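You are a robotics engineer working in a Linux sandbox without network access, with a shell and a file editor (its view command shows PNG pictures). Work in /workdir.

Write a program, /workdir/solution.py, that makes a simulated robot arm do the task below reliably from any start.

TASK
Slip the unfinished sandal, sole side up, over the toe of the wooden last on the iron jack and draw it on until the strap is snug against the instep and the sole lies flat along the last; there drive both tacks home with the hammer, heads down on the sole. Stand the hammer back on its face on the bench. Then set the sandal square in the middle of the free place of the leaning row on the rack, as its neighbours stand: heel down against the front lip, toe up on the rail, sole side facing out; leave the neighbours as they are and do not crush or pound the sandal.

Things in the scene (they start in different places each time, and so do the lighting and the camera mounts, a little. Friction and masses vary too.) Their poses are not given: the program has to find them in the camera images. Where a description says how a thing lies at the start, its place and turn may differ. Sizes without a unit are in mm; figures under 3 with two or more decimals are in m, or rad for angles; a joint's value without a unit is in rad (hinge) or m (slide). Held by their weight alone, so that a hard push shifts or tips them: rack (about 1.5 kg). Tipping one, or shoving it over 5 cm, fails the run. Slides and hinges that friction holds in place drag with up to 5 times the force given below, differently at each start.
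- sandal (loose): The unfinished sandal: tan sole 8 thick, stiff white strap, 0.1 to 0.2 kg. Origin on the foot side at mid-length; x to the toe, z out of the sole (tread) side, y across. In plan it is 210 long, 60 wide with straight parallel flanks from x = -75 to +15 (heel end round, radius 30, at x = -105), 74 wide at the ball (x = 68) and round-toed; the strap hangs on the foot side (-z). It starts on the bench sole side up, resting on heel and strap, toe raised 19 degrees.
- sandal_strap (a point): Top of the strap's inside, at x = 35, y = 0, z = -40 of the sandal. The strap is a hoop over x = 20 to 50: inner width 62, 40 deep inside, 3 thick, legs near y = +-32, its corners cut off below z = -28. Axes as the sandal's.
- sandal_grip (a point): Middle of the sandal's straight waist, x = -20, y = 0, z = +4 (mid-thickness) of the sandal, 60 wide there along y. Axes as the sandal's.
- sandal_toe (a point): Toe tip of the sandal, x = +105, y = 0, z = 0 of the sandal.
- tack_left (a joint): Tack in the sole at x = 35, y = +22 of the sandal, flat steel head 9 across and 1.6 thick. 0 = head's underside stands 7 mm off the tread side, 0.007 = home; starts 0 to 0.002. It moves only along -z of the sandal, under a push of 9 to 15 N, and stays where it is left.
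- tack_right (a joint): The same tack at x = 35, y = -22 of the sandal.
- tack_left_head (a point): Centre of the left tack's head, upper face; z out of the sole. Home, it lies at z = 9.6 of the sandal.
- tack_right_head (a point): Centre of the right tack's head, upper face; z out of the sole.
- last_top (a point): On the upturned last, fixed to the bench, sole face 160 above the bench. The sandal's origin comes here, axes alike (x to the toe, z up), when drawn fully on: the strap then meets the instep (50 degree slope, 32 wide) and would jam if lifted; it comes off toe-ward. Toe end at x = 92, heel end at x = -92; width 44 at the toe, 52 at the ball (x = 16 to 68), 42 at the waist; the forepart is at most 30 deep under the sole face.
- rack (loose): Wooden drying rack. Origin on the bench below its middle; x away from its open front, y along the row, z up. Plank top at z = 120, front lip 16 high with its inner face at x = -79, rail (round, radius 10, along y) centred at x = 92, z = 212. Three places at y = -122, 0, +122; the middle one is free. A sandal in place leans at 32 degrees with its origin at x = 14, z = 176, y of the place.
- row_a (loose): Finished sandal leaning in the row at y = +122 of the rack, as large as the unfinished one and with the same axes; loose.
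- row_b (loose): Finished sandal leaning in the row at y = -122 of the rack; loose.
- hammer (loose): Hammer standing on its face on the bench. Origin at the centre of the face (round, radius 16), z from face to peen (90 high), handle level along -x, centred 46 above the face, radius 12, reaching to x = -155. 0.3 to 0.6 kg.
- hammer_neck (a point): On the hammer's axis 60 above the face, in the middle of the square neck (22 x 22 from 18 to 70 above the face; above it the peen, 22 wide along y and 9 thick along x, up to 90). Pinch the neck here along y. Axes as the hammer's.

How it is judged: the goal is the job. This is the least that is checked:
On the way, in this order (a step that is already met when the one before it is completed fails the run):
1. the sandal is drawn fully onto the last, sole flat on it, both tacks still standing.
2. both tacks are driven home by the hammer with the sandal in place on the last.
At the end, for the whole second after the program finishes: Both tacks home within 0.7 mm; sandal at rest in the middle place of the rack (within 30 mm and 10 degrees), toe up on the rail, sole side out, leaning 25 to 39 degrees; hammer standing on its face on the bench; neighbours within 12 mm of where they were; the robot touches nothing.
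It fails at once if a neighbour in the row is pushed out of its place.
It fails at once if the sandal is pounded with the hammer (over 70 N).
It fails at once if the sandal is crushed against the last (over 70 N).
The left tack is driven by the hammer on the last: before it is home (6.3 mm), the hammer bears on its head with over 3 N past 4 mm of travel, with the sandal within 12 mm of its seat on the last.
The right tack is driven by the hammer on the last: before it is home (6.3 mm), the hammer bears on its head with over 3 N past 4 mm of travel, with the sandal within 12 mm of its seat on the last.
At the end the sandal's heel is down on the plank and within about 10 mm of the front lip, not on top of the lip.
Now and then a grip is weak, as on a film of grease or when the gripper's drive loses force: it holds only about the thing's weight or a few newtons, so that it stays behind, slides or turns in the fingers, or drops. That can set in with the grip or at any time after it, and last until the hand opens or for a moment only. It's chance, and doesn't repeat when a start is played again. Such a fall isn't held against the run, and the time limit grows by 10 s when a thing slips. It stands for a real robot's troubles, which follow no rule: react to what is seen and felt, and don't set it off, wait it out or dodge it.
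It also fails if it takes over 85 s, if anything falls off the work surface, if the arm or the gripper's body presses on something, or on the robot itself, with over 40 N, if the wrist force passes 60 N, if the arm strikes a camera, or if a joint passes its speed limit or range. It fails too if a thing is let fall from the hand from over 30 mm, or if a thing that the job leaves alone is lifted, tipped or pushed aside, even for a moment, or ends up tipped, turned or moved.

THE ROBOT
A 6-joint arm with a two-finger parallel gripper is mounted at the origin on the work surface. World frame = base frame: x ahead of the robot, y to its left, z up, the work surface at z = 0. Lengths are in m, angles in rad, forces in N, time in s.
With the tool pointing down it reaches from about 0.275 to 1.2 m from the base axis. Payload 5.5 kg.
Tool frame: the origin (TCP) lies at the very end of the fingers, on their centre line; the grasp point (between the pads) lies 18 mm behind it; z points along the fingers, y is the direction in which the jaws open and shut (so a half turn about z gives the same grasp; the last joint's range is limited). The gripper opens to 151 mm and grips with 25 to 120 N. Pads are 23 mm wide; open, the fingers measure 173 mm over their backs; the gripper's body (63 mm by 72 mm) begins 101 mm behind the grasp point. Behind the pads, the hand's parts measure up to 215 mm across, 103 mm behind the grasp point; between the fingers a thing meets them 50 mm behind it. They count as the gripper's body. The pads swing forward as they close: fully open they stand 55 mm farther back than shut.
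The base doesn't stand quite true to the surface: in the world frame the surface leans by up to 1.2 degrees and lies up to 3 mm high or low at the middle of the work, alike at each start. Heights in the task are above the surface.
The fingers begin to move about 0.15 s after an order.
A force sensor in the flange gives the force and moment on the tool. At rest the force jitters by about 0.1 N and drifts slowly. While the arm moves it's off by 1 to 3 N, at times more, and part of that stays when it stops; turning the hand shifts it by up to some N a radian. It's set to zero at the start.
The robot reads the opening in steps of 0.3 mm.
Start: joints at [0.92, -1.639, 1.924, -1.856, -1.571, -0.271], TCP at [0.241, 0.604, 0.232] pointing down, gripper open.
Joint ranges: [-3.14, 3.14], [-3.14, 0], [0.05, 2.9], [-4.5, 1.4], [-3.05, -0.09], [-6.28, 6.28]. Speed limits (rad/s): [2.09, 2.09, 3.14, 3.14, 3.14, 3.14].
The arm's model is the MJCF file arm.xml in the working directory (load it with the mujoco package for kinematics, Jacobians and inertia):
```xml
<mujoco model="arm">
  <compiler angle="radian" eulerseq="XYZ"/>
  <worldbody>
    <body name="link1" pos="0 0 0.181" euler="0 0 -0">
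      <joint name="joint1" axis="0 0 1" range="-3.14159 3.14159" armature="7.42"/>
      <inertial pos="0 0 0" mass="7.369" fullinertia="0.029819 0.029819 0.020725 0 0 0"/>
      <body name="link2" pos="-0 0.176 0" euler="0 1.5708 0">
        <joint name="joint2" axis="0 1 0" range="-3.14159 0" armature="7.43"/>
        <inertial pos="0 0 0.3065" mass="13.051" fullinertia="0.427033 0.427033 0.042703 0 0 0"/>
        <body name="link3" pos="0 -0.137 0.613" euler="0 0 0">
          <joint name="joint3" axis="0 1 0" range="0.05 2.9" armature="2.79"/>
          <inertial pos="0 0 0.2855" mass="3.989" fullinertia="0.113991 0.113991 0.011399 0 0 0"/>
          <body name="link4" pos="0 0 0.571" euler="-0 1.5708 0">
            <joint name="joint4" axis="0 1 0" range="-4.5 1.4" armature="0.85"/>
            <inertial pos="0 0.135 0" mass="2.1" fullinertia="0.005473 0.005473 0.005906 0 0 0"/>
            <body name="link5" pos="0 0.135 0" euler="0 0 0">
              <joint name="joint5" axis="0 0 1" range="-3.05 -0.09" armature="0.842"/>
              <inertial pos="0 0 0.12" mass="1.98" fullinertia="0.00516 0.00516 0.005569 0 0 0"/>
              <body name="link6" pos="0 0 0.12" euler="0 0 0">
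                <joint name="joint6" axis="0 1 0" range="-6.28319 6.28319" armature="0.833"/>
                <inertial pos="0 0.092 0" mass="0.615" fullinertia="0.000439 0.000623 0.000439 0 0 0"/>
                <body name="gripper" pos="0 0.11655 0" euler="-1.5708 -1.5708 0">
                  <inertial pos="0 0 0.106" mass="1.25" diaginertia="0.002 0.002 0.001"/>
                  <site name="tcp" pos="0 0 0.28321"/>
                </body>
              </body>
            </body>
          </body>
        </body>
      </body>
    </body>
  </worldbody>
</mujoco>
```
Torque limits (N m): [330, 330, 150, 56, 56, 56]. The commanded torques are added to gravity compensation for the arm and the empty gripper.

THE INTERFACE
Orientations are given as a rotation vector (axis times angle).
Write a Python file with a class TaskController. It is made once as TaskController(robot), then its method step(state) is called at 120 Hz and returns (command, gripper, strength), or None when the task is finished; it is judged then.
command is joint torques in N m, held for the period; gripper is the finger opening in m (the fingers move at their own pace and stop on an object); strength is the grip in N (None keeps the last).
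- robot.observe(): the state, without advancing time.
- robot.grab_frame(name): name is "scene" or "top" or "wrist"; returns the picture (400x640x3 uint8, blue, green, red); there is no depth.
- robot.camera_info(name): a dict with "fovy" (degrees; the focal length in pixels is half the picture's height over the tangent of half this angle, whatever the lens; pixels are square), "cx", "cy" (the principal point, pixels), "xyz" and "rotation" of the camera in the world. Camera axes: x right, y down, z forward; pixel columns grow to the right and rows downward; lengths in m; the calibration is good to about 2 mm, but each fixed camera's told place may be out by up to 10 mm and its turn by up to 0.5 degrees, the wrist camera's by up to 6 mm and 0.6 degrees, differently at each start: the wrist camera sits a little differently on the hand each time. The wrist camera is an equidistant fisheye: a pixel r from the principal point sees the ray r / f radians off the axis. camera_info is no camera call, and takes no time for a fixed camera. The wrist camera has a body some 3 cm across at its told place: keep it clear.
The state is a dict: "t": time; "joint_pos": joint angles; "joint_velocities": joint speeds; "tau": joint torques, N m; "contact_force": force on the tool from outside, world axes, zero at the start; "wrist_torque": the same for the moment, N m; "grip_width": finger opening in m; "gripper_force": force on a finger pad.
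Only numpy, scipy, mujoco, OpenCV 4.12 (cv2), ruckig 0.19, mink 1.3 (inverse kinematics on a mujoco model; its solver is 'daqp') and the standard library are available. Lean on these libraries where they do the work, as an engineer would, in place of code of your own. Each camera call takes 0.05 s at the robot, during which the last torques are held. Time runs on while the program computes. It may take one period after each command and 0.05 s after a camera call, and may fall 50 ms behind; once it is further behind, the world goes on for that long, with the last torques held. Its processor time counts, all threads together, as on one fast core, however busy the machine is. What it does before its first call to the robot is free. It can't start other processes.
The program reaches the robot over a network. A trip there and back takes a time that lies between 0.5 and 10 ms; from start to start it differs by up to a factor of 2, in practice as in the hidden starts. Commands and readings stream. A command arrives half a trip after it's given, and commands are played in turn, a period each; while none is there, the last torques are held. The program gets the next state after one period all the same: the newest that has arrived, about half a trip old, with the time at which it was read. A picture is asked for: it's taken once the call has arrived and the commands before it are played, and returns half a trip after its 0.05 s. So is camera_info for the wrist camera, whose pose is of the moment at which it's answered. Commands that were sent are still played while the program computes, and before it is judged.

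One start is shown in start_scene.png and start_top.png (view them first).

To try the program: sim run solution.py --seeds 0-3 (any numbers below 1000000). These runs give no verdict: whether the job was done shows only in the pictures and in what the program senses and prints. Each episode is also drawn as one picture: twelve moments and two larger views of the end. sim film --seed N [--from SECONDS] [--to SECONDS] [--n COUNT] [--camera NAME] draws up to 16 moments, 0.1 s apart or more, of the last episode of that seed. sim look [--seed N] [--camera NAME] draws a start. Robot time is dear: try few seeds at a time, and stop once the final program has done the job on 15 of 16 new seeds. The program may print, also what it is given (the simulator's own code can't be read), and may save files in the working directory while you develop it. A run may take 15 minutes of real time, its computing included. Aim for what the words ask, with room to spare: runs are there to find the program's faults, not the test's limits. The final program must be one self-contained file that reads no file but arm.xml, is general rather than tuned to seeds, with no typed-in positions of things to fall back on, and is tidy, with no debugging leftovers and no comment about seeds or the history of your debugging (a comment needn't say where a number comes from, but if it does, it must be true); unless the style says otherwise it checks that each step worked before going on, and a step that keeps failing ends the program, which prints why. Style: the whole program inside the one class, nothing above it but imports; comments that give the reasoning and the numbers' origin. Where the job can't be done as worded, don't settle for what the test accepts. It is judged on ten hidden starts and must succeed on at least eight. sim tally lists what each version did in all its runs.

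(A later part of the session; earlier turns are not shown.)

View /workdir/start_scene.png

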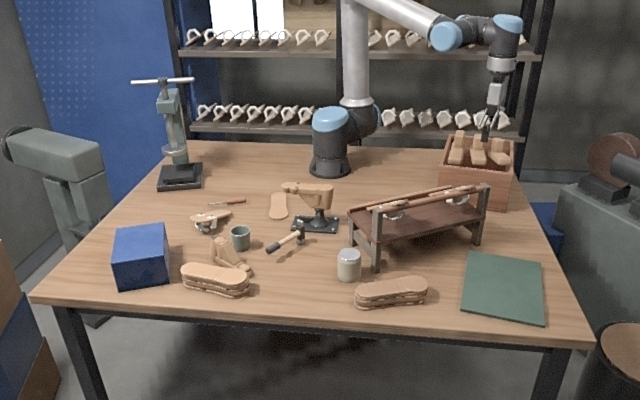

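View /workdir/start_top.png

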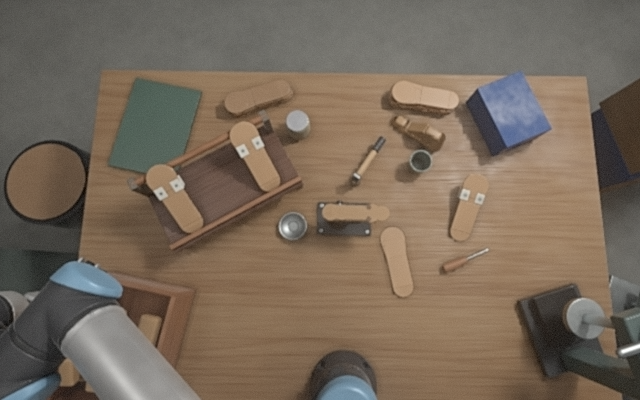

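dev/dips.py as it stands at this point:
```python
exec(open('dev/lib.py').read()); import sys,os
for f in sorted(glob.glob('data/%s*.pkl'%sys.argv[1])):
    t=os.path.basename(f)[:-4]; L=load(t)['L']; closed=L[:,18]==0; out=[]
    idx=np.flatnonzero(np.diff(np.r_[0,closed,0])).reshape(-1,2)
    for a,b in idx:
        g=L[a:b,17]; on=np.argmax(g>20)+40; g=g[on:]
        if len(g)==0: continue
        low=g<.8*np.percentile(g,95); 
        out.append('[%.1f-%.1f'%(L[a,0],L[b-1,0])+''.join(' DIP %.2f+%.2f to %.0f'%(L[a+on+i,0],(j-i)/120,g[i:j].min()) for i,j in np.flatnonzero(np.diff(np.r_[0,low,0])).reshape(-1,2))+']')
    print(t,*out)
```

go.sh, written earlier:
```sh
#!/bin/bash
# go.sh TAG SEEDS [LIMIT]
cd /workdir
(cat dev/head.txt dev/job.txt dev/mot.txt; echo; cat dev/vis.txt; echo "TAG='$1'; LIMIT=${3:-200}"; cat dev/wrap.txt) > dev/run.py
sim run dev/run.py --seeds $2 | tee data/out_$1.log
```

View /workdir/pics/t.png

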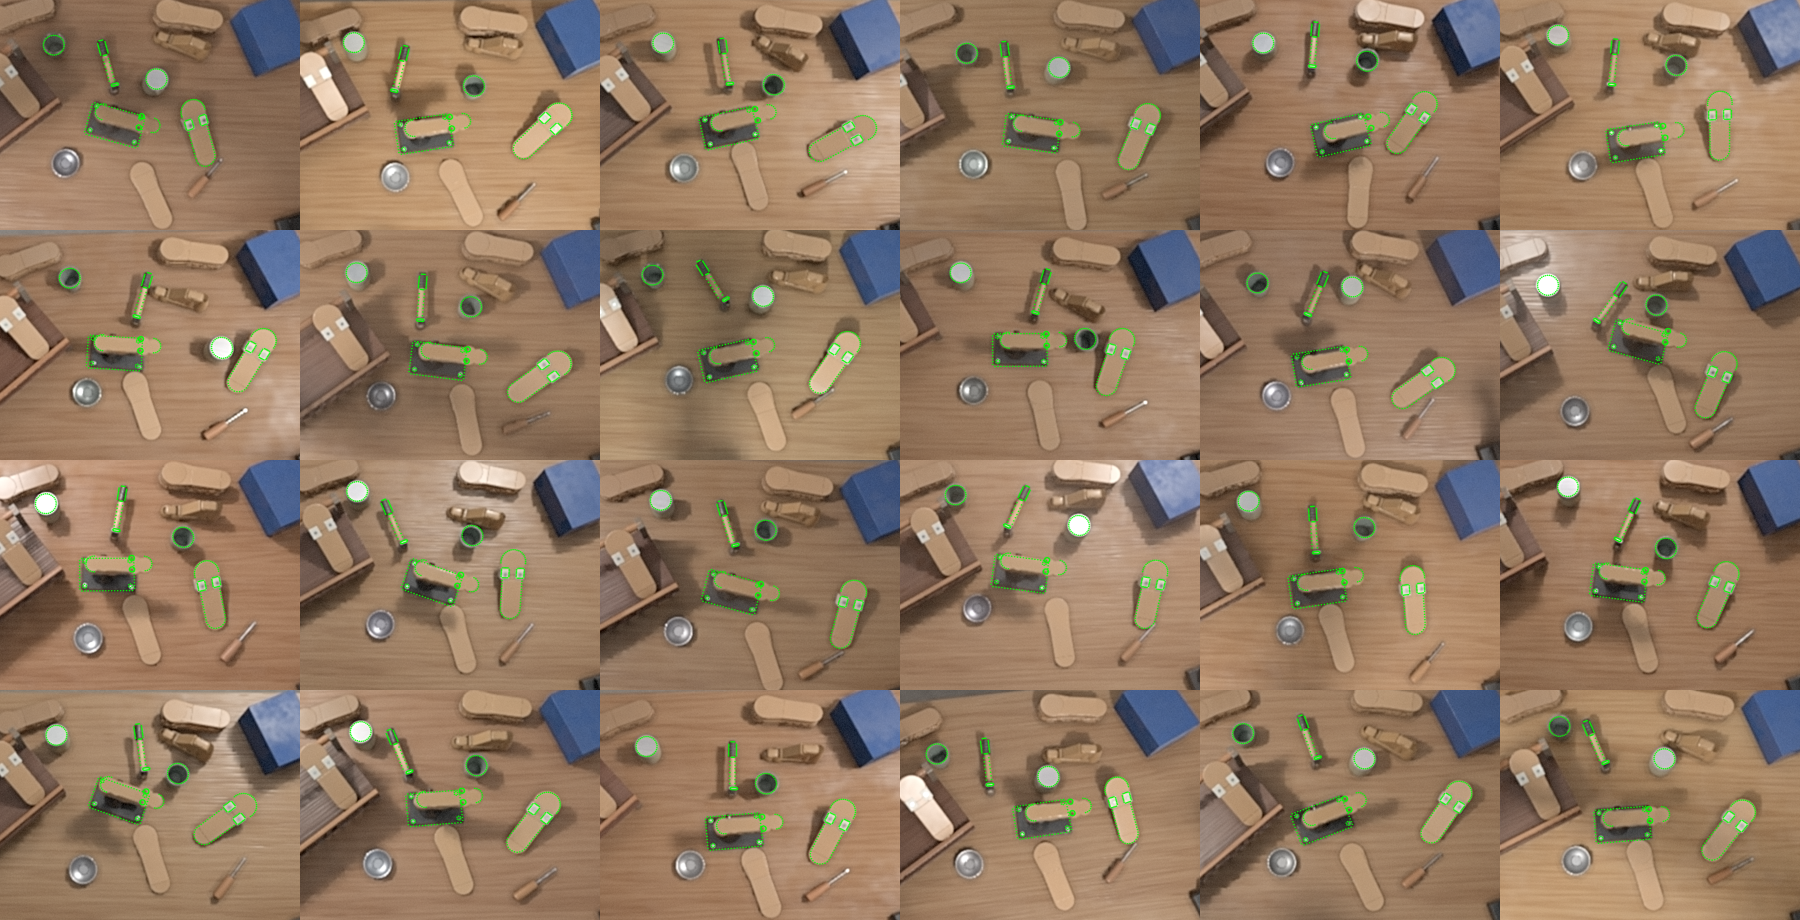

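```bash
cd /workdir; sed -i 's/^(cat dev\/head.txt dev\/job.txt/(cat dev\/head.txt dev\/job.txt/' dev/go.sh; cat >> dev/go.sh <<'E'
python3 dev/dips.py $1_
E
dev/go.sh e 4,16,12,21 ; tail -n 70 data/e_*.txt
```

```text
seed 4: ran (68.91 s, 0.96 s of it while the program computed)
  peaks (forces smoothed over 0.04 s; joint_speed as a share of its limit): {'wrist_N': 56.34, 'joint_speed': 0.9}
  printed:
    tag e_16756
    Done at 67.6 s.
seed 16: stopped at 1.23 s: the force at the wrist passed 60 N (1.23 s, 0.83 s of it while the program computed)
  peaks (forces smoothed over 0.04 s; joint_speed as a share of its limit): {'wrist_N': 82.91, 'joint_speed': 0.84}
  printed:
    tag e_97942
seed 12: stopped at 1.19 s: the force at the wrist passed 60 N (1.19 s, 0.8 s of it while the program computed)
  peaks (forces smoothed over 0.04 s; joint_speed as a share of its limit): {'wrist_N': 435.65, 'joint_speed': 1.06}
  printed:
    tag e_95178
seed 21: stopped at 1.32 s: the force at the wrist passed 60 N (1.32 s, 0.9 s of it while the program computed)
  peaks (forces smoothed over 0.04 s; joint_speed as a share of its limit): {'wrist_N': 62.83, 'joint_speed': 0.53}
  printed:
    tag e_37281
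seed 4 drawn, picture: /workdir/pics/film_17_4.png
seed 12 drawn, picture: /workdir/pics/film_17_12.png
seed 16 drawn, picture: /workdir/pics/film_17_16.png
seed 21 drawn, picture: /workdir/pics/film_17_21.png
4 run
e_16756 [10.9-20.3] [24.4-35.3] [41.0-52.8] [56.8-66.2]
e_37281
e_95178
e_97942
==> data/e_16756.txt <==
0.3 w150.0 g0 top row [490.0 328.0 0.0 28.0 0.0 0.0] 0.7505
0.8 w150.0 g0 top last [562.0 -124.0 160.0 -108.0 0.0 0.0] 0.5901
1.0 w150.0 g0 top hammer [650.0 12.0 0.0 172.0 0.0 0.0] 0.8303
1.1 w150.0 g0 top sandal [562.0 -276.0 34.0 -12.0 -19.0 -0.0] 0.8718
2.8 w150.0 g0 view row [497.8 332.6 -11.2 30.9 -0.4 -0.3] q=0.92 #1
4.3 w150.0 g0 view last [572.8 -126.0 151.3 -106.3 0.2 0.9] q=0.87 #2
6.7 w150.0 g0 view last [569.6 -126.3 149.3 -106.5 0.5 1.5] q=0.91 #3
7.6 w150.0 g0 view sandal [572.4 -276.9 24.1 -11.4 -19.9 0.5] q=1.00 #4
9.6 w74.0 g0 view sandal [572.4 -275.9 24.4 -11.3 -19.8 0.6] q=1.00 #5
9.6 w74.0 g0 calib last [571.1 -126.2 154.5 -106.4 0.1 1.3] q=0.88 #3 sandal [571.6 -276.7 27.6 -11.3 -20.0 0.6] q=1.00 #5 [79.8 -2.1 -226.4 90.0 0.1 -17.6]
9.6 w74.0 g0 rack row [498.9 331.8 -7.6 30.8 -0.7 -0.4] q=0.92 #1 rack [499.3 332.0 -8.9 30.9 -0.9 -0.9] q=0.81 #1
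9.6 w74.0 g0 pots [719.1 -90.2 -2.4 0.0 -1.3 -0.2] [739.1 161.8 -3.1 0.0 -1.3 -0.2] hammer [-155.0 42.7 -160.0 -81.6 0.0 0.0]
9.6 w74.0 g0 seated? [144.5 40.0 -127.5 95.0 -18.7 0.6]
9.6 w74.0 g0 grasp (-0.045, -15, -0.03) 0.01365 0.2504
12.2 w58.5 g58 in hand held sandal [574.8 -276.5 48.0 -11.0 -20.2 0.7] q=1.00 #6 [0.9 -0.7 -0.4 0.3 -0.3 -0.1]
15.8 w58.5 g58 in hand held sandal [541.2 -222.2 203.6 -106.2 0.1 0.6] q=1.00 #7 [0.5 -0.5 -0.7 0.1 -0.0 -0.7]
16.5 w58.5 g58 in hand held sandal [546.2 -210.6 158.4 -106.3 0.1 1.2] q=1.00 #8 [0.0 -0.0 -0.0 0.0 -0.0 -0.1]
20.3 w58.2 g59 snug True [0.4 0.0 -0.9 -0.0 -0.2 0.0]
21.7 w74.0 g0 sandal sandal [571.1 -126.3 154.3 -106.5 0.5 0.6] q=0.99 #9
21.7 w74.0 g0 seated? [0.1 0.0 -0.2 -0.1 0.4 -0.7]
23.4 w40.1 g0 hammer hammer [660.5 12.3 -4.1 171.9 1.3 0.1] q=0.87 #10 hammer [651.7 13.4 -0.8 172.0 -11.9 0.0] q=0.77 #10
23.4 w40.1 g0 lean 22 0
25.7 w19.0 g91 hammer in hand held hammer [659.3 13.8 12.2 171.5 1.5 0.2] q=0.79 #11 [ 0.0011 -0.0004  0.0024]
27.3 w19.0 g91 hammer in hand held hammer [570.5 -121.8 207.5 172.5 1.5 -0.1] q=0.76 #12 [ 0.0009 -0.0003  0.0035]
28.6 w19.0 g92 sole 0.00739
31.0 w19.0 g99 tack False -0.003762
31.5 w19.0 g96 hammer in hand held hammer [578.5 -164.6 189.5 171.8 1.7 0.2] q=0.82 #13 [ 0.0017 -0.0006  0.0071]
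33.3 w19.0 g96 hammer in hand held hammer [658.8 11.6 52.0 172.6 1.7 -0.1] q=0.85 #14 [ 0.0018 -0.0005  0.0069]
35.3 w19.0 g98 stand True [-0.5 0.1 -4.7 0.0 0.0 0.0]
36.3 w40.1 g0 hammer hammer [659.5 12.3 -4.3 172.1 1.3 0.1] q=0.88 #15 hammer [640.6 15.2 -0.6 171.9 -11.7 0.0] q=0.64 #15
38.3 w74.0 g0 sandal sandal [571.0 -126.3 154.4 -106.5 0.4 0.2] q=1.00 #16
38.3 w74.0 g0 seated? [0.1 0.0 -0.2 -0.1 0.3 -1.1]
40.0 w40.1 g0 hammer hammer [661.2 12.1 -4.2 171.9 1.3 0.1] q=0.87 #17 hammer [651.9 13.2 -0.5 172.0 -11.8 0.1] q=0.67 #17
40.0 w40.1 g0 lean 22 0
42.3 w19.0 g91 hammer in hand held hammer [659.6 13.4 11.8 171.6 1.4 0.2] q=0.84 #18 [ 0.0015 -0.0003  0.002 ]
43.9 w19.0 g91 hammer in hand held hammer [570.0 -121.9 207.1 172.6 1.4 -0.1] q=0.81 #19 [ 0.0014 -0.0002  0.003 ]
45.2 w19.0 g92 sole 0.007272
47.3 w19.0 g95 tack True 0.0007737
49.3 w19.0 g95 tack True 0.0009349
49.8 w19.0 g91 hammer in hand held hammer [540.9 -153.3 189.7 171.8 1.4 0.3] q=0.82 #20 [ 0.0015 -0.0006  0.0029]
51.6 w19.0 g91 hammer in hand held hammer [659.8 11.4 47.8 172.5 1.5 -0.1] q=0.84 #21 [ 0.0015 -0.0003  0.0023]
52.8 w19.0 g92 stand True [-0.3 0.1 -0.0 0.0 0.0 0.0]
53.9 w40.1 g0 hammer hammer [659.9 11.7 -4.3 172.2 1.3 0.1] q=0.85 #22 hammer [641.0 14.8 -0.5 172.0 -11.7 0.0] q=0.70 #22
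55.8 w74.0 g0 sandal sandal [571.0 -126.3 154.3 -106.5 0.5 0.0] q=0.99 #23
55.8 w74.0 g0 shelved? [-171.1 -432.6 159.4 -137.4 0.4 -1.3] [-0.0938 -0.3615  0.1602  1.    ]
59.6 w58.2 g58 in hand held sandal [546.2 -212.3 158.3 -106.5 0.7 1.6] q=1.00 #24 [-0.3 0.5 0.0 -0.1 0.5 0.3]
63.2 w58.2 g58 in hand held sandal [484.4 327.4 233.4 32.2 -36.7 -1.6] q=0.98 #25 [0.1 -0.0 0.2 0.5 -0.7 -0.1]
64.6 w58.2 g59 plank True [-68.5 -0.1 120.5 0.0 -35.1 -0.0]
65.8 w58.2 g58 lip True [-73.6 -0.1 122.0 0.0 -35.2 -0.0]
67.6 w74.0 g0 sandal sandal [507.6 340.8 170.2 31.1 -32.9 -0.9] q=0.98 #26
67.6 w74.0 g0 shelved? [14.6 0.5 178.9 -0.3 -31.9 0.2] [-0.0745  0.0011  0.1234  1.    ]

==> data/e_37281.txt <==
0.3 w150.0 g0 top row [534.0 376.0 0.0 28.0 0.0 0.0] 0.7187
0.8 w150.0 g0 top last [586.0 -124.0 160.0 -108.0 0.0 0.0] 0.4814
1.0 w150.0 g0 top hammer [646.0 32.0 0.0 144.0 0.0 0.0] 0.7945
1.1 w150.0 g0 top sandal [454.0 -316.0 34.0 -20.0 -19.0 -0.0] 0.8469

==> data/e_95178.txt <==
0.3 w150.0 g0 top row [514.0 320.0 0.0 40.0 0.0 0.0] 0.8129
0.8 w150.0 g0 top last [530.0 -88.0 160.0 -80.0 0.0 0.0] 0.5581
0.9 w150.0 g0 top hammer [642.0 -60.0 0.0 -172.0 0.0 0.0] 0.8021
1.1 w150.0 g0 top sandal [490.0 -396.0 34.0 -60.0 -19.0 0.0] 0.7452

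==> data/e_97942.txt <==
0.3 w150.0 g0 top row [502.0 336.0 0.0 40.0 0.0 0.0] 0.841
0.8 w150.0 g0 top last [542.0 -36.0 160.0 -96.0 0.0 0.0] 0.5164
1.0 w150.0 g0 top hammer [638.0 -72.0 0.0 164.0 0.0 0.0] 0.803
1.1 w150.0 g0 top sandal [510.0 -408.0 34.0 -32.0 -19.0 -0.0] 0.8451
```

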